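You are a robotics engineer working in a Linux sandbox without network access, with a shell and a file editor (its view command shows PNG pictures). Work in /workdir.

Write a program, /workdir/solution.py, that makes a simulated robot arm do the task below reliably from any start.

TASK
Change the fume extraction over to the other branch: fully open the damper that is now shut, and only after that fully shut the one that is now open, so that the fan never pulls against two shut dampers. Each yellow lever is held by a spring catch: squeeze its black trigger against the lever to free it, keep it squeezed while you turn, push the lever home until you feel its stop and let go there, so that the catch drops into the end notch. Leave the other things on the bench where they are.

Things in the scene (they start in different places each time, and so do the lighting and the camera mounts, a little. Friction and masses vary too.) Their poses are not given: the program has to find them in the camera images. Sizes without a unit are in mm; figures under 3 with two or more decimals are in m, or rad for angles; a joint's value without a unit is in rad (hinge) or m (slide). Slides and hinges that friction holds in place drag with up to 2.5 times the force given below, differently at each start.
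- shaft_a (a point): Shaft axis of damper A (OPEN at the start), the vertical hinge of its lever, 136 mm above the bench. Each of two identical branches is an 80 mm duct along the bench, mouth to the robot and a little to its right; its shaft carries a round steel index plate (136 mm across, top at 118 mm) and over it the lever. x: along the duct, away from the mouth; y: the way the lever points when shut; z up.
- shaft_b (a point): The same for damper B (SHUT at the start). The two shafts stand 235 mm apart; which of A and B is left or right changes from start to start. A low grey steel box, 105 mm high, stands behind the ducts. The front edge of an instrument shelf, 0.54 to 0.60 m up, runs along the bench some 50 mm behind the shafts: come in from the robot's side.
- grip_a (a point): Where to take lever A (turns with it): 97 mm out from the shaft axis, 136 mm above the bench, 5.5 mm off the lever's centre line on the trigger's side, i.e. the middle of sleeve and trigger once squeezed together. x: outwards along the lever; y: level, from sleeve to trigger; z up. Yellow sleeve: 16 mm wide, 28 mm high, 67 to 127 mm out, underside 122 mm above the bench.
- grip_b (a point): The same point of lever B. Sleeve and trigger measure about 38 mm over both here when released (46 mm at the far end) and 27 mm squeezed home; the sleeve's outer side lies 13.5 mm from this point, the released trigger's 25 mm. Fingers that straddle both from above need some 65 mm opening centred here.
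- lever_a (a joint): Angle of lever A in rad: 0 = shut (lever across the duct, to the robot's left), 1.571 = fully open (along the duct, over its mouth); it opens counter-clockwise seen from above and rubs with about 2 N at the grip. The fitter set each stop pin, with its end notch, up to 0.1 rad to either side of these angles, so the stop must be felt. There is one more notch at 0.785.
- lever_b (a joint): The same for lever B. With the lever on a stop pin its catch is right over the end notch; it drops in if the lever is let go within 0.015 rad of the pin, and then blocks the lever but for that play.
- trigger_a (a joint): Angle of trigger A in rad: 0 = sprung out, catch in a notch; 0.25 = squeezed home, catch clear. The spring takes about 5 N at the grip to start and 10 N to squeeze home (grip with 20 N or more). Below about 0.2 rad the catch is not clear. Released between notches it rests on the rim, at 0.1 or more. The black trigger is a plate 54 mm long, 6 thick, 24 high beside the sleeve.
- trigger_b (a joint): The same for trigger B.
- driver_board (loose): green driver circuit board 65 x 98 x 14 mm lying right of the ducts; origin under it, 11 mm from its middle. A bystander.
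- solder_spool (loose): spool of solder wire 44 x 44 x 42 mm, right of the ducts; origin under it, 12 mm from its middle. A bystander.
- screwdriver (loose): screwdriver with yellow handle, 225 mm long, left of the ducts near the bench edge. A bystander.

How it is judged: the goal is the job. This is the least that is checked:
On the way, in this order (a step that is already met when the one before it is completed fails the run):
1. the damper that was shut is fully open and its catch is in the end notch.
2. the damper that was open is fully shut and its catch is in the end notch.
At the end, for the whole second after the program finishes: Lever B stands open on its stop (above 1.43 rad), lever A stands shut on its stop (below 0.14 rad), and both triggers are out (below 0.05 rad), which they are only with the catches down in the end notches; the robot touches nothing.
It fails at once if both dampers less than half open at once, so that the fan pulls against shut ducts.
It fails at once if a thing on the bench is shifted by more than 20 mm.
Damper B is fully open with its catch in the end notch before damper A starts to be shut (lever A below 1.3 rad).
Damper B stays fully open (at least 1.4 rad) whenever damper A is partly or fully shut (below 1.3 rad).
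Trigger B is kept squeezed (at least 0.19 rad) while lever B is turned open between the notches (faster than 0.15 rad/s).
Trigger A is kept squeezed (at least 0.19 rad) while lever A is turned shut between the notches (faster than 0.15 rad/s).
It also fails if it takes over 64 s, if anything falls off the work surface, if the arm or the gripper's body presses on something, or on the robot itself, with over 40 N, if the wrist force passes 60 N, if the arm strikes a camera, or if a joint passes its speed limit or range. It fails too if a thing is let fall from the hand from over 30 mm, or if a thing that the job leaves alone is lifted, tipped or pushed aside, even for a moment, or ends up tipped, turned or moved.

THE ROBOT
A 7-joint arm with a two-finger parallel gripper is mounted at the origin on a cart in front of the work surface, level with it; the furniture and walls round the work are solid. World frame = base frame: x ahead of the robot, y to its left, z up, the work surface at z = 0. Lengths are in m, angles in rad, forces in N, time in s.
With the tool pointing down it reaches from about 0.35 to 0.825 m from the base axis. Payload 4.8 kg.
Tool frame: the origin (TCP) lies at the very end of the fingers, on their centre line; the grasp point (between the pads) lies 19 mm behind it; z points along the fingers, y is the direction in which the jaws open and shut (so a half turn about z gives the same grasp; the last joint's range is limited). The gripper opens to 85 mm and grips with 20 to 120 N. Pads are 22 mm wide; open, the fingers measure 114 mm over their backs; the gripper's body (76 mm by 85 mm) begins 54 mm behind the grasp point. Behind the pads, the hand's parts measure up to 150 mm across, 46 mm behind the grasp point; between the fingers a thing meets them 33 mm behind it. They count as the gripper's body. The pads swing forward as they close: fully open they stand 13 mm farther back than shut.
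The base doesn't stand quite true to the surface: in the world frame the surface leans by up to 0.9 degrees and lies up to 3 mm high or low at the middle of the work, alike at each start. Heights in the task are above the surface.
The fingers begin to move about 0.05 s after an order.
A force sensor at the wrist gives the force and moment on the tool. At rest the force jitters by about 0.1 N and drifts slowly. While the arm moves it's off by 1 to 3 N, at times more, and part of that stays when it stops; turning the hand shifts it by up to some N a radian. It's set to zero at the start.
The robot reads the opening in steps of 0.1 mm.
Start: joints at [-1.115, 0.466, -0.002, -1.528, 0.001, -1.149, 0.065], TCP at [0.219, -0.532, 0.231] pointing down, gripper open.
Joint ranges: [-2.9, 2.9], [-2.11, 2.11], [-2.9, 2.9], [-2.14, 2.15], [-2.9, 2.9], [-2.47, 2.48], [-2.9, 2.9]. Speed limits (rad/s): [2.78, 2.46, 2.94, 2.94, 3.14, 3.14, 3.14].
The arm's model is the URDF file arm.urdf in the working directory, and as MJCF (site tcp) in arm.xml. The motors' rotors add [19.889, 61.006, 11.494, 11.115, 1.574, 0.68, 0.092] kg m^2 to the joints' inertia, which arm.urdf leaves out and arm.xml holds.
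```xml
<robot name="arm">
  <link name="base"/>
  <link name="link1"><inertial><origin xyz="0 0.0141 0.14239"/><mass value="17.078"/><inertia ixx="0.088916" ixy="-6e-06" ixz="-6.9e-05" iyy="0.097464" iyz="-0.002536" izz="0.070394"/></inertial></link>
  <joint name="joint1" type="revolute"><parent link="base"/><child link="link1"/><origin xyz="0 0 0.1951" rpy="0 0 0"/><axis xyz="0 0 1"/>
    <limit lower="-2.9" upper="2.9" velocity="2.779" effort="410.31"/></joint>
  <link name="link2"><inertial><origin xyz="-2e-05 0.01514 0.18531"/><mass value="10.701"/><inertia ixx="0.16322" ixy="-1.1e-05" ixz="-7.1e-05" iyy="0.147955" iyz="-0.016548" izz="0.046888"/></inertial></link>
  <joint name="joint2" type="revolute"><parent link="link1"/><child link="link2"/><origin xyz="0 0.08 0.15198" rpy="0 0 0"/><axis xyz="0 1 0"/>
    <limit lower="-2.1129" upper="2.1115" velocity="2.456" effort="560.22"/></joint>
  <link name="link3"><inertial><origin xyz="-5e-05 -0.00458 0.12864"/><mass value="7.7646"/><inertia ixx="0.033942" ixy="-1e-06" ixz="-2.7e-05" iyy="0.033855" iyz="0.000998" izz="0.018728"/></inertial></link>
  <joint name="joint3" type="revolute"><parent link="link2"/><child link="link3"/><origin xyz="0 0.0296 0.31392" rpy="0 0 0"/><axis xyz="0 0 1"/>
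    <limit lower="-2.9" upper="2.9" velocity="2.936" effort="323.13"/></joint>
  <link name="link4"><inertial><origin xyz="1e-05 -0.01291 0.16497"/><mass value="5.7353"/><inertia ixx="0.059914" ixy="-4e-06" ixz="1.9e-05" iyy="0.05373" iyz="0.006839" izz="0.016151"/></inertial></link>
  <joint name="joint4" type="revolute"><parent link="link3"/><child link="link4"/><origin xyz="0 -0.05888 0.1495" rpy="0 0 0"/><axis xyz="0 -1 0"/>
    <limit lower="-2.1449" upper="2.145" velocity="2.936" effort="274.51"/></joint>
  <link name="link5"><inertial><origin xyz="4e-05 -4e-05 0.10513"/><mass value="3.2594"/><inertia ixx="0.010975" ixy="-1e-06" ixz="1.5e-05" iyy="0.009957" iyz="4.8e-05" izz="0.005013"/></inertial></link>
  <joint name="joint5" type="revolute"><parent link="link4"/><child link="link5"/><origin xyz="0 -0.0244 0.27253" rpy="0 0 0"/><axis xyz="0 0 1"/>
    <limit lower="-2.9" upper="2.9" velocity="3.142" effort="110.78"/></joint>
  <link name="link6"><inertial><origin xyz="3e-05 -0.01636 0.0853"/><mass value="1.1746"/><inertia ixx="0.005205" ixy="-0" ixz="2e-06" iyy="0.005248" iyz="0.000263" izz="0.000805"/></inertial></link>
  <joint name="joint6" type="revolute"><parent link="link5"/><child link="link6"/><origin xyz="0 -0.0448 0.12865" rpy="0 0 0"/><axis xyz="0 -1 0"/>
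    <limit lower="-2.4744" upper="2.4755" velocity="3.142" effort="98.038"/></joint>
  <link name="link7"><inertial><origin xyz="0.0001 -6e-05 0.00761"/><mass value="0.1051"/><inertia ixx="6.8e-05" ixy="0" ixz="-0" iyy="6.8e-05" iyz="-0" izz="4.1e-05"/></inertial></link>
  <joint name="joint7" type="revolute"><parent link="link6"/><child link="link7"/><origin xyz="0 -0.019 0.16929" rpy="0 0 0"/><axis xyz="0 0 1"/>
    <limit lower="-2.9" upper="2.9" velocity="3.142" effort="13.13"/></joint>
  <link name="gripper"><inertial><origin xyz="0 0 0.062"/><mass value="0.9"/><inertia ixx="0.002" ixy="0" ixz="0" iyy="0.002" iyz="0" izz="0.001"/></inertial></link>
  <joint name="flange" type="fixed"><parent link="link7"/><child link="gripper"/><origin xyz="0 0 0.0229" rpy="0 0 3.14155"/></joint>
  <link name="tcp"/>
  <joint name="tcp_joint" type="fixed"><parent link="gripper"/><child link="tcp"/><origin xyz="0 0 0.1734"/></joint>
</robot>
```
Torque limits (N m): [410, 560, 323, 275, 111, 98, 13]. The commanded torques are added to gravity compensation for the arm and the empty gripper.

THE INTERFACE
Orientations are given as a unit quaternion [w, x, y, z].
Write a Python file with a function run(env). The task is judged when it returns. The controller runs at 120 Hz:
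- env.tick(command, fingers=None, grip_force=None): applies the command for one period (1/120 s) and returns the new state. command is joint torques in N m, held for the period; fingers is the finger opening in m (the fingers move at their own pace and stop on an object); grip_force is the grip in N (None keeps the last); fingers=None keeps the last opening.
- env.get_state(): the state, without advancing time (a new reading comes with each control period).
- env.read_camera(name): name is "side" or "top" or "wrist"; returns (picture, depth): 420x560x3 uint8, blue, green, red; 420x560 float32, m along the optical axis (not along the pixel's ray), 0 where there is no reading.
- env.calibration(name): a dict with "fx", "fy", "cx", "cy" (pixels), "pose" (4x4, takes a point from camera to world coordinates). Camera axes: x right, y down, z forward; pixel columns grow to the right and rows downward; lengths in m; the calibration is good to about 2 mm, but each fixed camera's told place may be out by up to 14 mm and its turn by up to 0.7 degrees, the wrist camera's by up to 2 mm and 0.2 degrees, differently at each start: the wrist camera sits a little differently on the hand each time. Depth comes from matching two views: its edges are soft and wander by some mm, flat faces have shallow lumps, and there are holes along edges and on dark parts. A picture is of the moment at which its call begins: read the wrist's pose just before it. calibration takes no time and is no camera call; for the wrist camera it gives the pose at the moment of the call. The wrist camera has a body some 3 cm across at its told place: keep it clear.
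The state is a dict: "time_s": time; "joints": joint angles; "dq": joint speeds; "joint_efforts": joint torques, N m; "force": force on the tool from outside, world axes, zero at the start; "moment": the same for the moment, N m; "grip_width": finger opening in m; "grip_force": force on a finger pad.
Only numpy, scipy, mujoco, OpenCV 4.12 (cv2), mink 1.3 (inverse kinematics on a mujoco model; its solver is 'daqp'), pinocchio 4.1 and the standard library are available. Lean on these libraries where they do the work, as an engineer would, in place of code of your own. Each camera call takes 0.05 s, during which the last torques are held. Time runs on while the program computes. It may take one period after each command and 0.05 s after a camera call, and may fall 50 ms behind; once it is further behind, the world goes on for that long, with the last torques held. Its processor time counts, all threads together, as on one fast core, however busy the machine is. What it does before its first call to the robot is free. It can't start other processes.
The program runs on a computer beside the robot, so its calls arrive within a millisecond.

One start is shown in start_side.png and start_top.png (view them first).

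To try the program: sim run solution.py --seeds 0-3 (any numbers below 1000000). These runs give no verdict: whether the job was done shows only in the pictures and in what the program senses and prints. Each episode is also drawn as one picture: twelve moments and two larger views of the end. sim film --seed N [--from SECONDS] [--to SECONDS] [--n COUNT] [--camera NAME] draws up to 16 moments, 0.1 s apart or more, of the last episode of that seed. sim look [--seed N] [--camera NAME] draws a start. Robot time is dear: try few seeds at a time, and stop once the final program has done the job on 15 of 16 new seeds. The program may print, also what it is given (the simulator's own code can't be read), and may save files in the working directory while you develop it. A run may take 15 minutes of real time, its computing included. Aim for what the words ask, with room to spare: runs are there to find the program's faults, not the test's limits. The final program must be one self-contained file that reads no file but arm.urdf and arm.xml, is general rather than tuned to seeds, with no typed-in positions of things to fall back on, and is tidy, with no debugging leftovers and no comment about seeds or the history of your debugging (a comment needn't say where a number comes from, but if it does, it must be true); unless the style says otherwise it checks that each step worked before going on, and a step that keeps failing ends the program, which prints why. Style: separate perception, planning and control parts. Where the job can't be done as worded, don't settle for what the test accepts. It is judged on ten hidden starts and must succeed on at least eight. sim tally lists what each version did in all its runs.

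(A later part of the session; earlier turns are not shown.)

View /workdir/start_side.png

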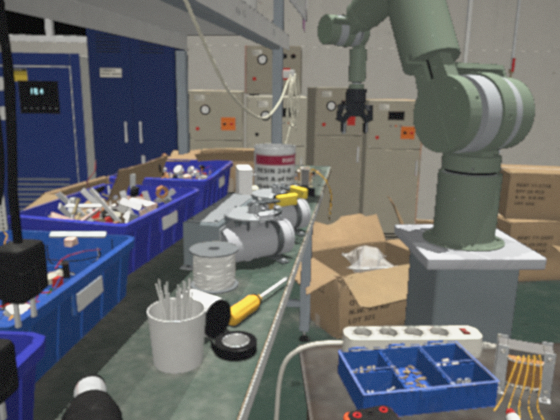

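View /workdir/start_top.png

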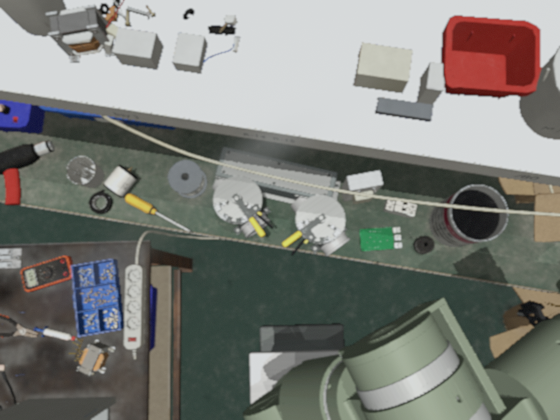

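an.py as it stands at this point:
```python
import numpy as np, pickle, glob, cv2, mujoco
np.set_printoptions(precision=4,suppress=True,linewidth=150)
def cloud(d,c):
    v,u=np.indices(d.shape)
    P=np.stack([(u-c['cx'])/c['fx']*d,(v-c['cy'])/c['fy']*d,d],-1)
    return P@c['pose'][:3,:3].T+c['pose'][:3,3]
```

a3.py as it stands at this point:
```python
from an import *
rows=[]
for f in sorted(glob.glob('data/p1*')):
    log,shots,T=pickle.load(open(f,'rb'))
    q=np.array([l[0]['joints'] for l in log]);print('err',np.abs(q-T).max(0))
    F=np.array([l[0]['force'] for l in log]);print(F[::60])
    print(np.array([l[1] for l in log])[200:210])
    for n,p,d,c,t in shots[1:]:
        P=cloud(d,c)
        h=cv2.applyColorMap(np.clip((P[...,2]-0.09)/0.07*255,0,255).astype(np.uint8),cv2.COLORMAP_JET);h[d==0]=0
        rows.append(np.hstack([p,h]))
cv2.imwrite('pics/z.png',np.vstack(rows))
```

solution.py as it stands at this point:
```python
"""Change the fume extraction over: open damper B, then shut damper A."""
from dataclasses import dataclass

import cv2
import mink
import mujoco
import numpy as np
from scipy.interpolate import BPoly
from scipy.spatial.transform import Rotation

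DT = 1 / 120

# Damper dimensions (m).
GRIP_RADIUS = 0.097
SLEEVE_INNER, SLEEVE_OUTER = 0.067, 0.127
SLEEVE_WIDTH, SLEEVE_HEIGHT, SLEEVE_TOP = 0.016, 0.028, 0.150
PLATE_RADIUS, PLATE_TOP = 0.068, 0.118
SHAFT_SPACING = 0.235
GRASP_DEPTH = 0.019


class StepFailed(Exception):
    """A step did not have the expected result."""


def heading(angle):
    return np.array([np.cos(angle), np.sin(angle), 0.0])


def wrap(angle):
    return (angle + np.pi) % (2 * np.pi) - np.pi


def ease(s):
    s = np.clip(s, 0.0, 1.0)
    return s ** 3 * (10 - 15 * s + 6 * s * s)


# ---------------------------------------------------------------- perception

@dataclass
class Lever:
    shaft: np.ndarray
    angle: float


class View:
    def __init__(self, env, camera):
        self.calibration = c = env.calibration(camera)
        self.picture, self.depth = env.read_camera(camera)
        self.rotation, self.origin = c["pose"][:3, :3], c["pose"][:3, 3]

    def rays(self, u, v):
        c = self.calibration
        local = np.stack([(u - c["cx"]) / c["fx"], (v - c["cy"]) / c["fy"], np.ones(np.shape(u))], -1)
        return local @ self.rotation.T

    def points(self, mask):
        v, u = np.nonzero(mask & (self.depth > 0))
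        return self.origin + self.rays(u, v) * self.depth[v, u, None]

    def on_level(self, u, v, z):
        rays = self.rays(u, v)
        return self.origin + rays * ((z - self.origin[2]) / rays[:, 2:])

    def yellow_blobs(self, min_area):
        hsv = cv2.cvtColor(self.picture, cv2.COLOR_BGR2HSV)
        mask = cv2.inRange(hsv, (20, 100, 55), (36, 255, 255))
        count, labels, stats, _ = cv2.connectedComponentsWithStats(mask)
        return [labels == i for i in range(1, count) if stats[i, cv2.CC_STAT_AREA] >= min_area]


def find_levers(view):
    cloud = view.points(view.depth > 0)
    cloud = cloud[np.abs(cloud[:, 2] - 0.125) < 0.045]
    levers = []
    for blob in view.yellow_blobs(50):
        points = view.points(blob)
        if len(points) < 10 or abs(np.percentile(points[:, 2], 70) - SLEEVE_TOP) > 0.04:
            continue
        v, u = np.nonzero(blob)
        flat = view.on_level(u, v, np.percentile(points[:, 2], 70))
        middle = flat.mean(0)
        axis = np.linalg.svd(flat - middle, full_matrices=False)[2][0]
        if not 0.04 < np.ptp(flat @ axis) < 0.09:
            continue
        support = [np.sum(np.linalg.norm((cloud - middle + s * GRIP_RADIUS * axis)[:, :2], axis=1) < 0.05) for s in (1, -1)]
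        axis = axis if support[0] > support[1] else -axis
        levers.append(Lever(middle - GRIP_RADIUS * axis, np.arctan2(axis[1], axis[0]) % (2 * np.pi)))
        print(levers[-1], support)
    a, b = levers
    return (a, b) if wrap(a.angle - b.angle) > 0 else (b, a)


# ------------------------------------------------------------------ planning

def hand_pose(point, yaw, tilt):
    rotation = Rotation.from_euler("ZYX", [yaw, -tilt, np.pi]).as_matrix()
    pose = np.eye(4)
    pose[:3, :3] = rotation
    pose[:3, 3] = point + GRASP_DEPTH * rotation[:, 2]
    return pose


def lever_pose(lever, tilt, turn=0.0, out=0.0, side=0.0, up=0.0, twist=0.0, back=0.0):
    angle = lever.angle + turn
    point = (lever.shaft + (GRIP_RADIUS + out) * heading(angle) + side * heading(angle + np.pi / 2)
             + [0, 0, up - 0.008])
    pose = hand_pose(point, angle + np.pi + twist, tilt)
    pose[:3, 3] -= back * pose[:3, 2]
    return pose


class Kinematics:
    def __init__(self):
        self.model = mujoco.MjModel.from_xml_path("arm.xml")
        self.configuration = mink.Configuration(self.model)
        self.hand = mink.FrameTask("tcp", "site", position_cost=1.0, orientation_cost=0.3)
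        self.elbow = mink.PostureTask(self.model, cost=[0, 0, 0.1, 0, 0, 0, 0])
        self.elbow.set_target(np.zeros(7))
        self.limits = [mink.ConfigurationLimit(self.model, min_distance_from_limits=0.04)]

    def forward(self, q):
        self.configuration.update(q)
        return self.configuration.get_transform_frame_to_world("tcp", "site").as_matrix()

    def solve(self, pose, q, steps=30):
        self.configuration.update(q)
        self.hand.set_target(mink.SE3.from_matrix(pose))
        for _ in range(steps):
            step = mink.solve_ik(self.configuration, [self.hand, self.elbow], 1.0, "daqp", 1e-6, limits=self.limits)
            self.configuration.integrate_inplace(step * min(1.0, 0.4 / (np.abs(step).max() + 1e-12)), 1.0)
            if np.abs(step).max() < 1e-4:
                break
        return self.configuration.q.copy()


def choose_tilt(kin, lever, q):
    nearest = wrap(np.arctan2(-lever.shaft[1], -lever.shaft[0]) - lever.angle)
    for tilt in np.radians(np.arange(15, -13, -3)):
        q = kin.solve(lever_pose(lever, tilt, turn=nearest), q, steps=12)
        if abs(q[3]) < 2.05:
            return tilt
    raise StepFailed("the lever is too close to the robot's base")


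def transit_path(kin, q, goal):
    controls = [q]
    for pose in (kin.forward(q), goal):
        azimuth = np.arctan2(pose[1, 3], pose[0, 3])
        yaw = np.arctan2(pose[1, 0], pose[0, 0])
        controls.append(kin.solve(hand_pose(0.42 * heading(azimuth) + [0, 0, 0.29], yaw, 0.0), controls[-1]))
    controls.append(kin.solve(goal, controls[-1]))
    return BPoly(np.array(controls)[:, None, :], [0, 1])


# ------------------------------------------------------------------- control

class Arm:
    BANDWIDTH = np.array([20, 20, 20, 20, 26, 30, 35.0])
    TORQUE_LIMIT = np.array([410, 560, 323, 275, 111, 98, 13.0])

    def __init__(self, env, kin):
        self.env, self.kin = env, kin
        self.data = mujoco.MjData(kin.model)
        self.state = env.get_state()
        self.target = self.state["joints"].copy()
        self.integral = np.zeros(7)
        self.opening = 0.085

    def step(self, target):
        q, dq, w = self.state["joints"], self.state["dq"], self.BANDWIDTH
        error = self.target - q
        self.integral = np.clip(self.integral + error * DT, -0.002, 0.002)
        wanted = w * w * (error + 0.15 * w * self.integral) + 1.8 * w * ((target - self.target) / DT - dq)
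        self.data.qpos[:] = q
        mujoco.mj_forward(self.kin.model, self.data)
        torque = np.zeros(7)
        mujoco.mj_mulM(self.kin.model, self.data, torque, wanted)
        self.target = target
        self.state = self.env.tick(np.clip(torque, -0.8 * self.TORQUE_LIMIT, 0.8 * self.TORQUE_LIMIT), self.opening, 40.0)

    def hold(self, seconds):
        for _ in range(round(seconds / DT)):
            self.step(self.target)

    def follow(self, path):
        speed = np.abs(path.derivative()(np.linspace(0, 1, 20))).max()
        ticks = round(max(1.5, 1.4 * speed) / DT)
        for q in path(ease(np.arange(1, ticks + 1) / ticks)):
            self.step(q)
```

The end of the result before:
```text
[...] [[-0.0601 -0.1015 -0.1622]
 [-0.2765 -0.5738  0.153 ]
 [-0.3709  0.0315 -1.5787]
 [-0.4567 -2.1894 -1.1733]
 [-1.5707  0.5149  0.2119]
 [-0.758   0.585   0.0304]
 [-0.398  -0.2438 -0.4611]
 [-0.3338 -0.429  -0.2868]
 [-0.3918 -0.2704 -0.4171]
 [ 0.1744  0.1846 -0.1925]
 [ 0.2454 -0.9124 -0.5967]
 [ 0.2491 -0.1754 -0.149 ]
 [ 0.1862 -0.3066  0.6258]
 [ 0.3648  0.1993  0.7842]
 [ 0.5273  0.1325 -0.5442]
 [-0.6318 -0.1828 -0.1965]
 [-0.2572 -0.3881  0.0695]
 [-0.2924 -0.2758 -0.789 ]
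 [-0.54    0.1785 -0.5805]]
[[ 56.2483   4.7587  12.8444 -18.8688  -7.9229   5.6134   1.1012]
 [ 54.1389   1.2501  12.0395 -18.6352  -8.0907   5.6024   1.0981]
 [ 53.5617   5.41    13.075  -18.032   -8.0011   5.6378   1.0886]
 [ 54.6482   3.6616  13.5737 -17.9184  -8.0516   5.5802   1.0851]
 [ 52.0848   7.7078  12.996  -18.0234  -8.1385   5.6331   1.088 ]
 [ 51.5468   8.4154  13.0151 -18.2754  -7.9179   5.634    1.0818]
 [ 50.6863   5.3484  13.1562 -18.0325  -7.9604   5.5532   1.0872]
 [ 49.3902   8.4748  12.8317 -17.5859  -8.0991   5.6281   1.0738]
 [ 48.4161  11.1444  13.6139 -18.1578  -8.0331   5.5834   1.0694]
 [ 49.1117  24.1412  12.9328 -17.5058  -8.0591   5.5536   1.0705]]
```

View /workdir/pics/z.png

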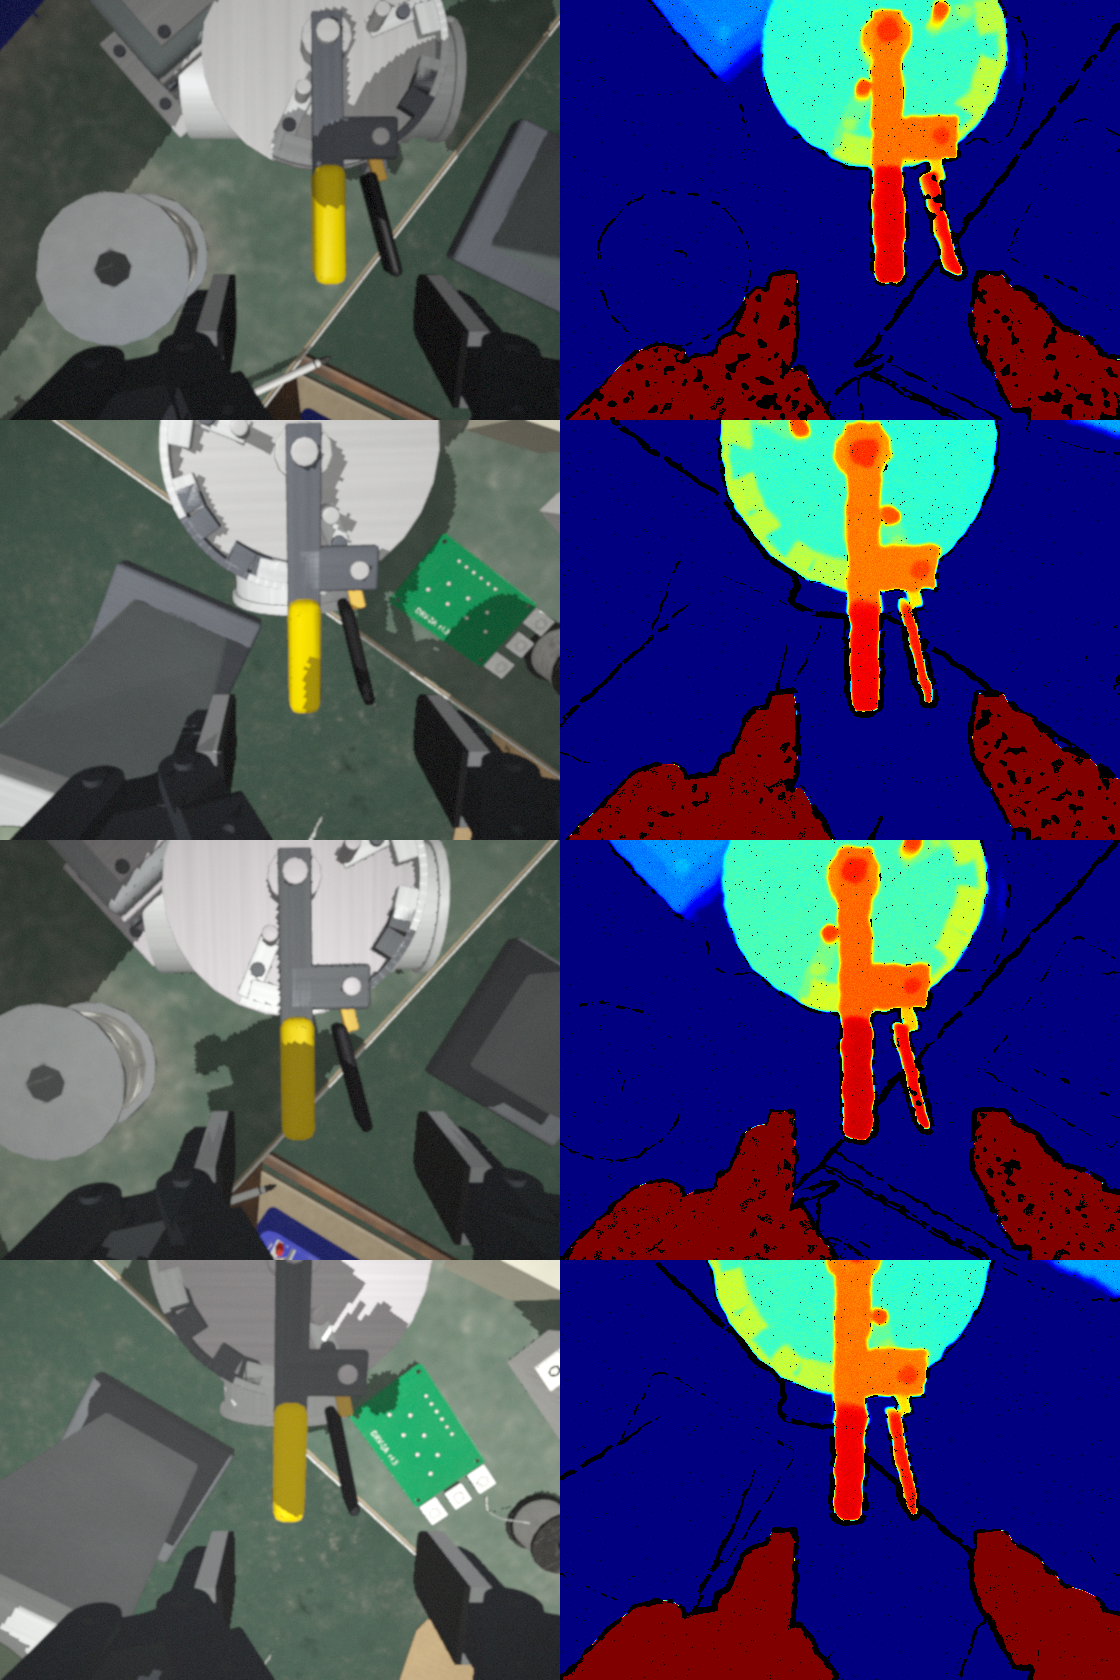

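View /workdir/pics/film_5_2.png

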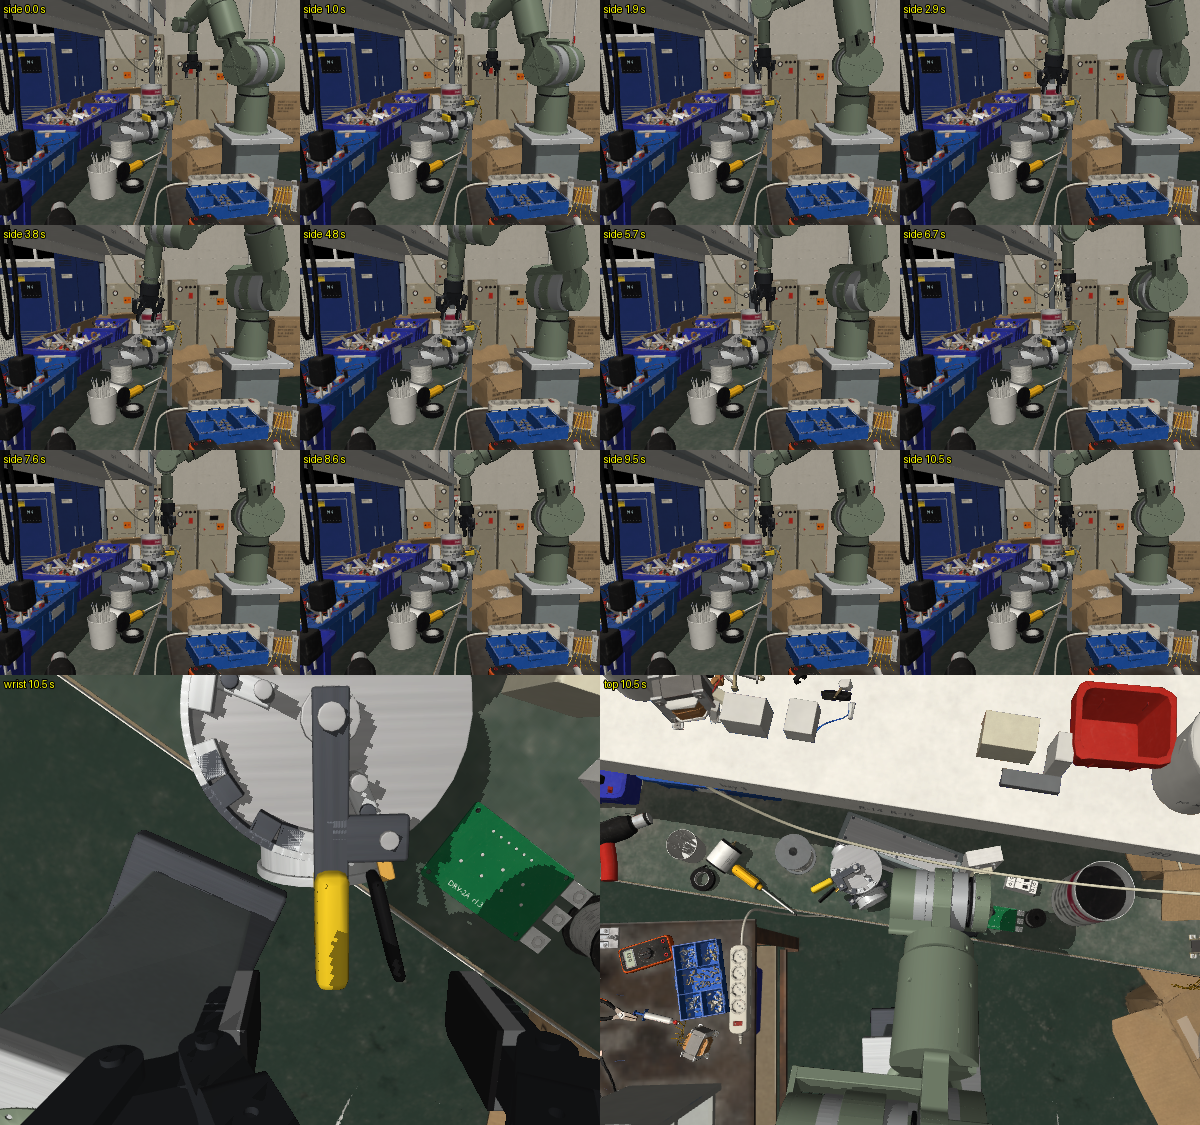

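```bash
cd /workdir; cat > a4.py <<'E'
from an import *
a=cv2.imread('pics/film_5_2.png')[800:1000,800:1100]
o=pickle.load(open(sorted(glob.glob('data/p0*'))[2],'rb'))
p,d,c=o['top'];ps,ds,cs=o['side']
S=cv2.resize(ps[0:200,150:350],None,fx=4,fy=4,interpolation=cv2.INTER_CUBIC)
g=p.astype(int)
for u,v0,v1 in [(140,125,140),(190,145,165),(240,160,178),(300,175,192),(400,190,200),(440,198,210),(540,205,222)]:
    s=(g[v0:v1,u,2]*2-g[v0:v1,u,0]);v=v0+s.argmax()
    r=c['pose'][:3,:3]@[(u-c['cx'])/c['fx'],(v-c['cy'])/c['fy'],1];o0=c['pose'][:3,3]
    for z in np.arange(0.25,0.8,0.05):
        P=o0+r*(z-o0[2])/r[2];Q=np.linalg.inv(cs['pose'])@np.r_[P,1]
        x=(Q[0]/Q[2]*cs['fx']+cs['cx']-150)*4;y=(Q[1]/Q[2]*cs['fy']+cs['cy'])*4
        cv2.circle(S,(int(x),int(y)),2,(0,0,255),-1);cv2.putText(S,'%d/%.0f'%(u,z*100),(int(x),int(y)),0,0.3,(255,0,0))
    print(u,v,[o0+r*(z-o0[2])/r[2] for z in (0.35,0.5)])
cv2.imwrite('pics/z.png',np.hstack([S,cv2.resize(a,(1200,800),interpolation=cv2.INTER_CUBIC)]))
E
python3 a4.py
```

View /workdir/pics/z.png

```text
140 125 [array([0.707 , 0.3817, 0.35  ]), array([0.66  , 0.3335, 0.5   ])]
190 154 [array([0.6333, 0.2645, 0.35  ]), array([0.5965, 0.2324, 0.5   ])]
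240 172 [array([0.5868, 0.1489, 0.35  ]), array([0.5564, 0.1326, 0.5   ])]
300 191 [array([0.5378, 0.0118, 0.35  ]), array([0.5141, 0.0144, 0.5   ])]
400 191 [array([ 0.5302, -0.2168,  0.35  ]), array([ 0.5075, -0.1828,  0.5   ])]
440 208 [array([ 0.4881, -0.3051,  0.35  ]), array([ 0.4712, -0.259 ,  0.5   ])]
540 215 [array([ 0.4648, -0.5291,  0.35  ]), array([ 0.4511, -0.4522,  0.5   ])]
```

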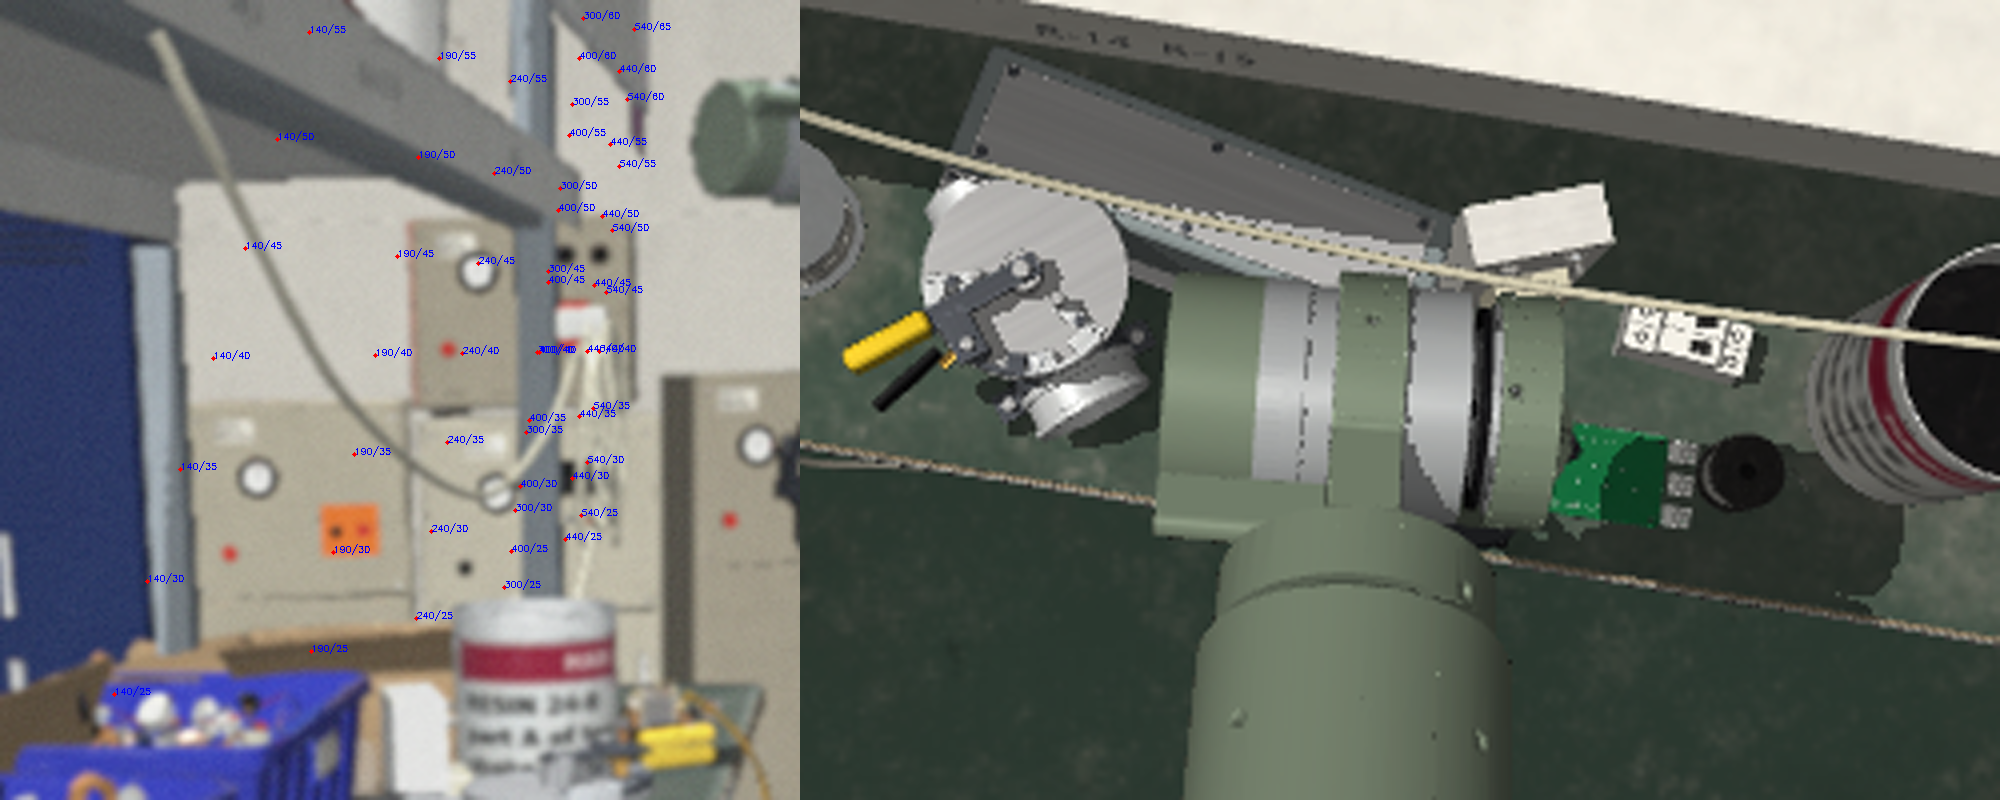

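```bash
cd /workdir; cat > a5.py <<'E'
from an import *
from solution import *
from scipy.optimize import least_squares
import time
class E:
    def __init__(s,x): s.x=x
    def calibration(s,n): return s.x[3]
    def read_camera(s,n): return s.x[1],s.x[2]
for f in sorted(glob.glob('data/p1*')):
    log,shots,T=pickle.load(open(f,'rb'))
    t0=time.time();a,b=find_levers(View(E(shots[0]),''));print(time.time()-t0)
    for g,sh in zip((b,a),shots[1:]):
        V=View(E(sh),'')
        blob=max(V.yellow_blobs(500),key=np.sum)
        P=V.points(blob);top=np.percentile(P[:,2],75)
        v,u=np.nonzero(blob);flat=V.on_level(u,v,top-0.004)
        mid=flat.mean(0);ax=np.linalg.svd(flat-mid,full_matrices=False)[2][0];ax*=np.sign(ax@heading(g.angle))
        n=np.cross([0,0,1],ax)
        s=(flat-mid)@ax;w=(flat-mid)@n
        print('top',np.percentile(P[:,2],[25,50,75,90]),'len',np.percentile(s,[0.3,99.7]),np.percentile(w,[1,99]),'ang',np.arctan2(ax[1],ax[0]))
        shaft=mid-0.097*ax
        C=cloud(sh[2],sh[3]);r=np.linalg.norm((C-shaft)[...,:2],axis=-1)
        k=(sh[2]>0)&(r<0.05)&(abs(C[...,2]-top+0.032)<0.006);pz=np.median(C[k][:,2])
        k=(sh[2]>0)&(r<0.078)&(r>0.05)&(C[...,2]>pz-0.004)&(C[...,2]<pz+0.012)
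        Q=C[k]-shaft;an_=np.arctan2(Q@n,Q@ax);bins=np.floor(an_/0.05).astype(int);rim=[]
        for i in np.unique(bins):
            if -0.25<i*0.05<0.75: continue
            q=Q[bins==i];rim.append(q[np.argmax(np.hypot(q[:,0],q[:,1]))])
        rim=np.array(rim);rim=np.c_[rim@ax,rim@n];rim=rim[np.linalg.norm(rim,axis=1)>0.062]
        for free in (0,1):
            res=least_squares(lambda x:np.linalg.norm(rim-x[:2],axis=1)-0.068-free*x[2],[0,0,0],loss='cauchy',f_scale=0.0007);print(' circle',res.x*1000,len(rim),np.median(abs(res.fun)))
        k=(sh[2]>0)&(r<0.012)&(C[...,2]>top-0.0075);q=C[k]-shaft
        if len(q):print(' hub',len(q),np.mean(q@ax)*1000,np.mean(q@n)*1000)
        print(' shaft',shaft,'plate',pz, 'coarse err',g.shaft-shaft)
        Q=C[sh[2]>0]-shaft;s=Q@ax;w=Q@n;k=(s>0.085)&(s<0.12)&(w>0.011)&(w<0.045)&(abs(Q[:,2]+0.003)<0.01)
        print(' trig',k.sum(),np.polyfit(s[k]-0.11,w[k],1))
E
python3 a5.py
```

```text
Lever(shaft=array([0.6059, 0.1588, 0.1563]), angle=np.float64(2.0296438601216042)) [np.int64(1017), np.int64(0)]
Lever(shaft=array([ 0.5152, -0.0611,  0.1517]), angle=np.float64(3.5732745125492955)) [np.int64(1032), np.int64(0)]
0.0291135311126709
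top [0.1503 0.1523 0.153  0.1536] len [-0.0299  0.03  ] [-0.0086  0.0084] ang 2.0426950327545255
 circle [-0.8778  2.1564  0.    ] 61 0.0005321277041864941
 circle [-1.2566  2.2589  0.2943] 61 0.0005242452445837069
 hub 433 -0.07172158772605164 0.940566200757988
 shaft [0.5963 0.1579 0.149 ] plate 0.12014449015473774 coarse err [0.0097 0.0009 0.0073]
 trig 903 [0.2553 0.0294]
top [0.1502 0.1516 0.1523 0.1527] len [-0.0294  0.0314] [-0.0082  0.0081] ang -2.6859221415000496
 circle [ 1.252  -0.8193  0.    ] 53 0.00045927492640303325
 circle [ 2.062  -0.7733 -0.5474] 53 0.00039858607560294744
 hub 689 1.7166574508395696 0.2779266292213951
 shaft [ 0.5056 -0.0609  0.1483] plate 0.11986971677811496 coarse err [ 0.0095 -0.0002  0.0034]
 trig 582 [0.2554 0.03  ]
Lever(shaft=array([0.5816, 0.144 , 0.1478]), angle=np.float64(2.1092689725452374)) [np.int64(1024), np.int64(0)]
Lever(shaft=array([ 0.5108, -0.0798,  0.1531]), angle=np.float64(3.7063114207951955)) [np.int64(1053), np.int64(0)]
0.017084360122680664
top [0.1525 0.1537 0.1544 0.1549] len [-0.0292  0.0302] [-0.0082  0.0081] ang 2.1264120111459164
 circle [-0.1512  0.8392  0.    ] 58 0.00042162339198861115
 circle [-0.8083  0.919   0.5159] 58 0.00028307482246255067
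 hub 494 0.22460566421941303 -0.2562334694252538
 shaft [0.5835 0.1552 0.1504] plate 0.12126974590793271 coarse err [-0.0018 -0.0112 -0.0026]
 trig 730 [0.2374 0.0293]
top [0.1504 0.152  0.1527 0.1532] len [-0.0293  0.0319] [-0.0079  0.0079] ang -2.586187928408463
 circle [ 0.5266 -0.7219  0.    ] 42 0.00041193554877926725
 circle [ 0.975  -0.6463 -0.2757] 42 0.00034085929068271206
 hub 28 6.69396857431484 1.5355627090765167
 shaft [ 0.5137 -0.0681  0.1487] plate 0.12024860907514573 coarse err [-0.0028 -0.0116  0.0044]
 trig 775 [0.2656 0.0296]
```

```bash
cd /workdir; cat > solution.py <<'E'
"""Change the fume extraction over: open damper B, then shut damper A.

The top camera finds the two levers and the wrist camera measures each one from
close by. The hand squeezes trigger and sleeve together from above, follows the
lever's arc under force guidance until it feels the stop, and lets go with the
lever still pressed home. A last picture confirms that the trigger sprang out.
"""
from dataclasses import dataclass, replace

import cv2
import mink
import mujoco
import numpy as np
from scipy.interpolate import BPoly
from scipy.optimize import least_squares
from scipy.spatial.transform import Rotation

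DT = 1 / 120
OPEN, SHUT = 1, -1          # sense of turning, counter-clockwise positive

# The dampers (m, rad).
GRIP_RADIUS = 0.097         # shaft to the middle of the sleeve
SLEEVE_LENGTH, SLEEVE_WIDTH, SLEEVE_TOP = 0.060, 0.016, 0.150
PLATE_RADIUS, PLATE_TOP = 0.068, 0.118
SHAFT_SPACING = 0.235
SQUEEZED_WIDTH = 0.027      # over sleeve and trigger
RELEASED_WIDTH = 0.042      # the same at the outer edge of the pads, trigger out
MIN_TRAVEL, MAX_TRAVEL = np.pi / 2 - 0.2, np.pi / 2 + 0.2


class StepFailed(Exception):
    """A step did not have the expected result."""


@dataclass
class Lever:
    shaft: np.ndarray       # point of the shaft axis, level with the sleeve's top
    angle: float            # world direction from shaft to sleeve

    def axes(self):
        """Rows: outwards along the lever, towards the trigger, up."""
        return np.array([heading(self.angle), heading(self.angle + np.pi / 2), [0, 0, 1]])

    def local(self, points):
        return (points - self.shaft) @ self.axes().T


def heading(angle):
    return np.array([np.cos(angle), np.sin(angle), 0.0])


def azimuth(vector):
    return np.arctan2(vector[1], vector[0])


def wrap(angle):
    return (angle + np.pi) % (2 * np.pi) - np.pi


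def ramp(seconds):
    """One value per control period, rising smoothly from 0 to 1."""
    s = np.linspace(0, 1, round(seconds / DT) + 1)[1:]
    return s ** 3 * (10 - 15 * s + 6 * s * s)


# ---------------------------------------------------------------- perception

class View:
    """One colour and depth picture with its calibration."""

    def __init__(self, env, camera):
        self.calibration = env.calibration(camera)
        self.picture, self.depth = env.read_camera(camera)
        pose = self.calibration["pose"]
        self.rotation, self.origin = pose[:3, :3], pose[:3, 3]
        self.cloud = self.points(self.depth > 0)

    def rays(self, u, v):
        c = self.calibration
        local = np.column_stack([(u - c["cx"]) / c["fx"], (v - c["cy"]) / c["fy"], np.ones(len(u))])
        return local @ self.rotation.T

    def points(self, mask):
        """World points of the masked pixels that have a depth."""
        v, u = np.nonzero(mask & (self.depth > 0))
        return self.origin + self.rays(u, v) * self.depth[v, u, None]

    def on_level(self, mask, z):
        """Where the rays of the masked pixels meet the level z."""
        v, u = np.nonzero(mask)
        rays = self.rays(u, v)
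        return self.origin + rays * ((z - self.origin[2]) / rays[:, 2:])


def find_sleeves(view, length_tolerance):
    """Yield (middle of the top, unsigned axis) of yellow bars of a sleeve's size and height."""
    hsv = cv2.cvtColor(view.picture, cv2.COLOR_BGR2HSV)
    yellow = cv2.inRange(hsv, (20, 100, 50), (36, 255, 255))
    count, labels, stats, _ = cv2.connectedComponentsWithStats(yellow)
    for label in range(1, count):
        if stats[label, cv2.CC_STAT_AREA] < 50:
            continue
        blob = labels == label
        heights = view.points(blob)[:, 2]
        if len(heights) < 10:
            continue
        top = np.percentile(heights, 75)
        if abs(top - SLEEVE_TOP) > 0.04:
            continue
        outline = view.on_level(blob, top - 0.004)      # the top is rounded
        middle = outline.mean(0)
        axis = np.linalg.svd(outline - middle, full_matrices=False)[2][0]
        if abs(np.ptp(outline @ axis) - SLEEVE_LENGTH) < length_tolerance:
            yield np.append(middle[:2], top), axis


def plate_support(view, lever):
    """Number of depth points where this lever's index plate should be."""
    x, y, z = lever.local(view.cloud).T
    return np.sum((np.hypot(x, y) < 0.05) & (np.abs(z - (PLATE_TOP - SLEEVE_TOP)) < 0.025))


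def survey(view):
    """Rough levers (A, B) from the top camera. The open one points a quarter turn further."""
    levers = []
    for middle, axis in find_sleeves(view, 0.025):
        ends = [Lever(middle - GRIP_RADIUS * way, azimuth(way)) for way in (axis, -axis)]
        levers.append(max(ends, key=lambda lever: plate_support(view, lever)))
    for a in levers:
        for b in levers:
            spacing = np.linalg.norm((a.shaft - b.shaft)[:2])
            if abs(spacing - SHAFT_SPACING) < 0.04 and abs(wrap(a.angle - b.angle) - np.pi / 2) < 0.5:
                return a, b
    raise StepFailed("the top camera does not show one open and one shut lever")


def fit_plate(view, lever):
    """Centre of the index plate, from a circle fitted to its rim."""
    points = lever.local(view.cloud)
    radius = np.hypot(points[:, 0], points[:, 1])
    bearing = np.arctan2(points[:, 1], points[:, 0])
    height = points[:, 2] - (PLATE_TOP - SLEEVE_TOP)
    near_rim = (np.abs(radius - PLATE_RADIUS) < 0.008) & (height > -0.004) & (height < 0.012)
    near_rim &= (bearing < -0.25) | (bearing > 0.75)    # lever and trigger hide the rest
    points, radius, sector = points[near_rim], radius[near_rim], np.floor(bearing[near_rim] / 0.05)
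    rim = np.array([points[np.argmax(radius * (sector == s)), :2] for s in np.unique(sector)])
    if len(rim) < 20:
        raise StepFailed("the wrist camera does not show the index plate")
    fit = least_squares(lambda centre: np.linalg.norm(rim - centre, axis=1) - PLATE_RADIUS,
                        np.zeros(2), loss="soft_l1", f_scale=0.0005)
    return lever.shaft + fit.x @ lever.axes()[:2]


def measure_lever(view, guess):
    """The lever near `guess`, from a wrist picture; sleeve and plate must agree on the shaft."""
    for middle, axis in find_sleeves(view, 0.008):
        if np.linalg.norm((guess.local(middle) - [GRIP_RADIUS, 0, 0])[:2]) > 0.05:
            continue
        axis = axis * np.sign(axis @ heading(guess.angle))
        by_sleeve = Lever(middle - GRIP_RADIUS * axis, azimuth(axis))
        by_plate = fit_plate(view, by_sleeve)
        if np.linalg.norm(by_plate - by_sleeve.shaft) < 0.006:
            shaft = (by_plate + by_sleeve.shaft) / 2
            return Lever(shaft, azimuth(middle - shaft))
    raise StepFailed("the wrist camera does not show the lever")


def trigger_gap(view, lever):
    """Distance of the trigger from the lever's centre line, 110 mm out from the shaft."""
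    x, y, z = lever.local(view.cloud).T
    on_trigger = (x > 0.080) & (x < 0.120) & (y > 0.012) & (y < 0.045) & (np.abs(z + 0.003) < 0.010)
    if on_trigger.sum() < 60 or np.ptp(x[on_trigger]) < 0.02:
        raise StepFailed("the wrist camera does not show the trigger")
    return np.polyval(np.polyfit(x[on_trigger], y[on_trigger], 1), 0.110)


# ------------------------------------------------------------------ planning

GRASP_DEPTH = 0.019         # grasp point behind the TCP
GRASP_BELOW_TOP = 0.008     # keeps the fingertips above the index plate
HOVER = 0.10                # stand-off along the fingers for looking
STRADDLE_WIDTH = 0.058      # narrow, since the other lever may be close by
STAGING_RADIUS, STAGING_HEIGHT = 0.42, 0.29     # on the robot's side of the bench things
MAX_ELBOW = 2.05


def centring(width):
    """Sideways place of the hand that puts one pad on the sleeve's outer side."""
    return (width - SLEEVE_WIDTH) / 2


def hand_pose(point, yaw, tilt):
    """TCP pose with the grasp point at `point`, the fingers leaning by `tilt` towards `yaw`."""
    pose = np.eye(4)
    pose[:3, :3] = Rotation.from_euler("ZYX", [yaw, -tilt, np.pi]).as_matrix()
    pose[:3, 3] = point + GRASP_DEPTH * pose[:3, 2]
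    return pose


@dataclass
class Grasp:
    """Where the hand is relative to a lever, its camera on the shaft's side."""
    lever: Lever
    tilt: float
    turn: float = 0.0       # about the shaft
    side: float = centring(RELEASED_WIDTH)
    back: float = 0.0       # along the fingers
    give: tuple = (0.0, 0.0, 0.0)   # yielded to the contact force, in the lever's axes
    twist: float = 0.0      # yielded to the contact moment

    def turned_lever(self):
        return Lever(self.lever.shaft, self.lever.angle + self.turn)

    def pose(self):
        lever = self.turned_lever()
        offset = np.add([GRIP_RADIUS, self.side, -GRASP_BELOW_TOP], self.give)
        pose = hand_pose(lever.shaft + offset @ lever.axes(), lever.angle + np.pi + self.twist, self.tilt)
        pose[:3, 3] -= self.back * pose[:3, 2]
        return pose


class Kinematics:
    """Forward and inverse kinematics, with the elbow kept upright."""

    def __init__(self):
        self.model = mujoco.MjModel.from_xml_path("arm.xml")
        self.configuration = mink.Configuration(self.model)
        self.hand = mink.FrameTask("tcp", "site", position_cost=1.0, orientation_cost=0.3)
        self.elbow = mink.PostureTask(self.model, cost=[0, 0, 0.1, 0, 0, 0, 0])
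        self.elbow.set_target(np.zeros(7))
        self.limits = [mink.ConfigurationLimit(self.model, min_distance_from_limits=0.04)]

    def forward(self, q):
        self.configuration.update(q)
        return self.configuration.get_transform_frame_to_world("tcp", "site").as_matrix()

    def solve(self, pose, q, steps=20):
        self.configuration.update(q)
        self.hand.set_target(mink.SE3.from_matrix(pose))
        for _ in range(steps):
            step = mink.solve_ik(self.configuration, [self.hand, self.elbow], 1.0, "daqp",
                                 damping=1e-6, limits=self.limits)
            size = np.abs(step).max()
            self.configuration.integrate_inplace(step, 0.4 / max(size, 0.4))
            if size < 1e-4:
                break
        return self.configuration.q.copy()


def choose_tilt(kin, lever, q):
    """Lean the wrist as far away from the shelf as the folded elbow allows all along the arc."""
    nearest_base = wrap(azimuth(-lever.shaft) - lever.angle)
    for tilt in np.radians(np.arange(15, -13, -3)):
        q = kin.solve(Grasp(lever, tilt, turn=nearest_base).pose(), q, steps=10)
        if abs(q[3]) < MAX_ELBOW:
            return tilt
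    raise StepFailed("the lever is too close to the robot's base")


def transit_path(kin, q, goal):
    """Joint-space Bezier curve that draws the hand in, swings it round and reaches out to `goal`."""
    controls = [q]
    for pose in (kin.forward(q), goal):
        point = STAGING_RADIUS * heading(azimuth(pose[:3, 3])) + [0, 0, STAGING_HEIGHT]
        controls.append(kin.solve(hand_pose(point, azimuth(pose[:3, 0]), 0.0), controls[-1]))
    controls.append(kin.solve(goal, controls[-1]))
    if np.linalg.norm(kin.forward(controls[-1]) - goal) > 0.005:
        raise StepFailed("the lever is out of reach")
    return BPoly(np.array(controls)[:, None, :], [0, 1])


# ------------------------------------------------------------------- control

GRIP_FORCE = 40.0
PUSH = 13.0                 # N against the stop, well above rubbing and sensor error
MAX_FORCE = 30.0            # N, any more ends the step
DAMPING = 800.0             # N s/m with which the hand yields
TWIST_DAMPING = 20.0        # N m s/rad
CRUISE, CREEP, TURN_ACCELERATION = 0.55, 0.12, 1.2      # rad/s, rad/s, rad/s^2


class Arm:
    """Joint servo, gripper command and tared wrist sensor."""

    BANDWIDTH = np.array([20, 20, 20, 20, 26, 30, 35.0])
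    MAX_TORQUE = 0.8 * np.array([410, 560, 323, 275, 111, 98, 13.0])

    def __init__(self, env, kin):
        self.env, self.kin = env, kin
        self.data = mujoco.MjData(kin.model)
        self.state = env.get_state()
        self.target = self.state["joints"].copy()
        self.opening = STRADDLE_WIDTH
        self.integral = np.zeros(7)
        self.wrench = np.zeros(6)
        self.zero = np.zeros(6)

    @property
    def force(self):
        return (self.wrench - self.zero)[:3]

    @property
    def moment(self):
        return (self.wrench - self.zero)[3:]

    def step(self, target):
        """Servo to the joint target for one period."""
        state, w = self.env.get_state(), self.BANDWIDTH
        error = self.target - state["joints"]
        self.integral = np.clip(self.integral + error * DT, -0.002, 0.002)
        speed_error = (target - self.target) / DT - state["dq"]
        acceleration = w * w * (error + 0.15 * w * self.integral) + 1.8 * w * speed_error
        self.data.qpos[:] = state["joints"]
        mujoco.mj_forward(self.kin.model, self.data)
        torque = np.zeros(7)
        mujoco.mj_mulM(self.kin.model, self.data, torque, acceleration)
        self.target = target
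        self.state = self.env.tick(np.clip(torque, -self.MAX_TORQUE, self.MAX_TORQUE), self.opening, GRIP_FORCE)
        self.wrench += 0.35 * (np.append(self.state["force"], self.state["moment"]) - self.wrench)

    def track(self, pose):
        self.step(self.kin.solve(pose, self.target, steps=1))

    def hold(self, seconds):
        for _ in range(round(seconds / DT)):
            self.step(self.target)

    def tare(self):
        self.hold(0.15)
        self.zero = self.wrench.copy()

    def follow(self, path):
        steepest = np.abs(path.derivative()(np.linspace(0, 1, 20))).max()
        for q in path(ramp(max(1.5, 1.4 * steepest))):
            self.step(q)
            if np.linalg.norm(self.force) > MAX_FORCE:
                raise StepFailed("the hand met something on the way")


class LeverHand:
    """Motions of the hand on and about one lever."""

    def __init__(self, arm, grasp):
        self.arm, self.grasp = arm, grasp

    def glide(self, goal, seconds, max_force=MAX_FORCE):
        """Move the hand in a straight line to the grasp `goal`."""
        start = mink.SE3.from_matrix(self.arm.kin.forward(self.arm.target))
        end = mink.SE3.from_matrix(goal.pose())
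        self.grasp = goal
        for s in ramp(seconds):
            self.arm.track(start.interpolate(end, min(s, 1.0)).as_matrix())
            if np.linalg.norm(self.arm.force) > max_force:
                raise StepFailed("the fingers met something beside the lever")

    def lever_force(self):
        """Force on the hand in the lever's axes."""
        return self.grasp.turned_lever().axes() @ self.arm.force

    def comply(self, axes):
        """One period in which the hand yields along the selected axes of the lever."""
        force = self.lever_force()
        excess = force - np.clip(force, -1.5, 1.5)
        self.grasp.give = np.clip(self.grasp.give + excess * axes * DT / DAMPING, -0.008, 0.008)
        self.arm.track(self.grasp.pose())
        if np.linalg.norm(force) > MAX_FORCE:
            raise StepFailed("the lever resists too much")

    def squeeze(self):
        """Close on sleeve and trigger, shifting the hand so that the sleeve stays where it is."""
        arm = self.arm
        for s in np.append(ramp(1.4), np.ones(40)):
            arm.opening = STRADDLE_WIDTH + s * (SQUEEZED_WIDTH - 0.010 - STRADDLE_WIDTH)
            self.grasp.side = centring(min(arm.state["grip_width"], RELEASED_WIDTH))
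            self.comply([1, 1, 1])
        arm.opening = 0.0
        for _ in range(30):
            self.comply([1, 1, 1])
        self.check_squeezed()

    def check_squeezed(self):
        width = self.arm.state["grip_width"]
        if abs(width - SQUEEZED_WIDTH) > 0.002:
            raise StepFailed(f"the trigger is not squeezed home (fingers at {1000 * width:.1f} mm)")

    def turn_home(self, sense, done):
        """Turn until the stop is felt; `done` is the part of the travel already made."""
        speed, pressed = 0.0, 0.0
        for _ in range(round(12 / DT)):
            travel = done + sense * self.grasp.turn
            resistance = -sense * self.lever_force()[1]
            free_run = max(MIN_TRAVEL - 0.06 - travel, 0.0)
            limit = min(CRUISE, np.sqrt(CREEP ** 2 + TURN_ACCELERATION * free_run))
            speed = min(speed + TURN_ACCELERATION * DT, limit * np.clip((PUSH - resistance) / 8.0, -1, 1))
            self.grasp.turn += sense * speed * DT
            self.comply([1, 0, 1])
            self.check_squeezed()
            pressed = pressed + DT if resistance > PUSH - 2.0 else 0.0
            if pressed > 0.3 or travel > MAX_TRAVEL + 0.08:
                break
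        if pressed <= 0.3 or travel < MIN_TRAVEL - 0.08:
            raise StepFailed(f"no stop felt where one should be (turned {travel:.2f} rad)")

    def let_go(self, sense):
        """Let the trigger out while the lever stays on its stop, then free both fingers.

        The trigger's spring pushes the lever towards shut. On the shut stop that
        holds it home; on the open stop the pad on the sleeve has to keep pushing.
        """
        arm, grasp = self.arm, self.grasp
        width, side = arm.state["grip_width"], grasp.side
        if sense == OPEN:
            for s in np.append(ramp(1.4), np.ones(20)):
                arm.opening = width - 0.004 + s * (RELEASED_WIDTH + 0.009 - width)
                side += (PUSH + self.lever_force()[1]) * DT / DAMPING
                grasp.side = side + (arm.state["grip_width"] - width) / 2
                self.comply([0, 0, 0])
        self.spread()

    def spread(self):
        """Open to the straddle, centred on sleeve and released trigger."""
        arm, grasp = self.arm, self.grasp
        width, side = arm.state["grip_width"], grasp.side
        for s in np.append(ramp(1.0), np.ones(15)):
            arm.opening = width + s * (STRADDLE_WIDTH - width)
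            grasp.side = side + s * (centring(RELEASED_WIDTH) - side)
            arm.track(grasp.pose())

    def withdraw(self):
        self.glide(replace(self.grasp, back=HOVER), 1.2, max_force=np.inf)


# ---------------------------------------------------------------------- task

ATTEMPTS = 3
LATCH_TOLERANCE = 0.0025    # a catch resting on the rim narrows the trigger gap by 5 mm or more


def observe(arm, camera, interpret):
    """Interpret a picture taken at rest, taking another if that fails."""
    for attempt in range(1, ATTEMPTS + 1):
        arm.hold(0.25)
        try:
            return interpret(View(arm.env, camera))
        except StepFailed:
            if attempt == ATTEMPTS:
                raise


def inspect(arm, guess):
    """The lever below the hand and its trigger gap."""
    def interpret(view):
        lever = measure_lever(view, guess)
        return lever, trigger_gap(view, lever)
    return observe(arm, "wrist", interpret)


def work_damper(arm, name, rough, sense):
    """Turn one lever from its end notch to the other one."""
    tilt = choose_tilt(arm.kin, rough, arm.target)
    hand = LeverHand(arm, Grasp(rough, tilt, back=HOVER))
    arm.follow(transit_path(arm.kin, arm.target, hand.grasp.pose()))
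    lever, latched_gap = inspect(arm, rough)
    start_angle, travel = lever.angle, 0.0
    tilt = choose_tilt(arm.kin, lever, arm.target)
    for _ in range(ATTEMPTS):
        felt_stop = False
        try:
            hand.glide(Grasp(lever, tilt, back=HOVER / 2), 0.9)
            arm.tare()
            hand.glide(Grasp(lever, tilt), 1.2, max_force=10.0)
            arm.tare()
            hand.squeeze()
            hand.turn_home(sense, travel)
            hand.let_go(sense)
            felt_stop = True
        except StepFailed as error:
            print(f"damper {name}: {error}")
            hand.spread()
        hand.withdraw()
        lever, gap = inspect(arm, hand.grasp.turned_lever())
        travel = sense * wrap(lever.angle - start_angle)
        latched = gap > latched_gap - LATCH_TOLERANCE
        print(f"damper {name}: turned {travel:.3f} rad, trigger gap {1000 * gap:.1f} mm "
              f"({1000 * latched_gap:.1f} mm at first)")
        if felt_stop and latched and travel > MIN_TRAVEL - 0.05:
            return
    raise StepFailed(f"damper {name} did not latch in its end notch")


def run(env):
    kin = Kinematics()
    arm = Arm(env, kin)
    try:
        lever_a, lever_b = observe(arm, "top", survey)
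        work_damper(arm, "B", lever_b, OPEN)
        work_damper(arm, "A", lever_a, SHUT)
        print("changed over: B is latched open, A is latched shut")
    except StepFailed as error:
        print(f"stopped: {error}")
    arm.hold(0.3)
E
cat > p2.py <<'E'
_run=run
def run(env):
    env=Rec(env); T=[]; cur={}
    for n in ('glide','squeeze','turn_home','let_go','spread'):
        def mk(n,f):
            def g(self,*a,**k):
                cur['h']=self; old=cur.get('n'); cur['n']=n
                try: return f(self,*a,**k)
                finally: cur['n']=old
            return g
        setattr(LeverHand,n,mk(n,getattr(LeverHand,n)))
    st=Arm.step
    def step(self,t):
        st(self,t); h=cur.get('h')
        T.append((cur.get('n'),t,None if h is None else (h.grasp.turn,h.grasp.side,np.array(h.grasp.give),h.grasp.twist,h.lever_force(),self.moment,h.grasp.lever.shaft,h.grasp.lever.angle,h.grasp.tilt)))
    Arm.step=step
    try: _run(env)
    finally: env.save('p2',T)
E
cat > a6.py <<'E'
from an import *
import sys
f=sorted(glob.glob('data/p2*'))[int(sys.argv[1])];st=int(sys.argv[2])
log,shots,T=pickle.load(open(f,'rb'))
np.set_printoptions(precision=2,floatmode='fixed',sign=' ')
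for i in range(0,len(T),st):
    n,t,g=T[i];s=log[i][0]
    if n in('squeeze','turn_home','let_go','spread'):
        print('%.2f %-6s cmd %.1f w %.1f gf %4.1f turn %.3f side %.1f'%(s['time_s'],n[:6],log[i][2]*1e3,s['grip_width']*1e3,s['grip_force'],g[0],g[1]*1e3),g[2]*1e3,'tw %.3f'%g[3],'F',g[4],'M',np.array([[np.cos(g[0]+g[7]),np.sin(g[0]+g[7]),0],[-np.sin(g[0]+g[7]),np.cos(g[0]+g[7]),0],[0,0,1]])@g[5])
t=np.array([l[0]['time_s'] for l in log]);k=np.nonzero(np.diff(t)>0.009)[0];print(np.c_[t[k],np.diff(t)[k]])
E
cat solution.py devlib.py p2.py > probe2.py; sim run probe2.py --seeds 2; python3 a6.py -1 12
```

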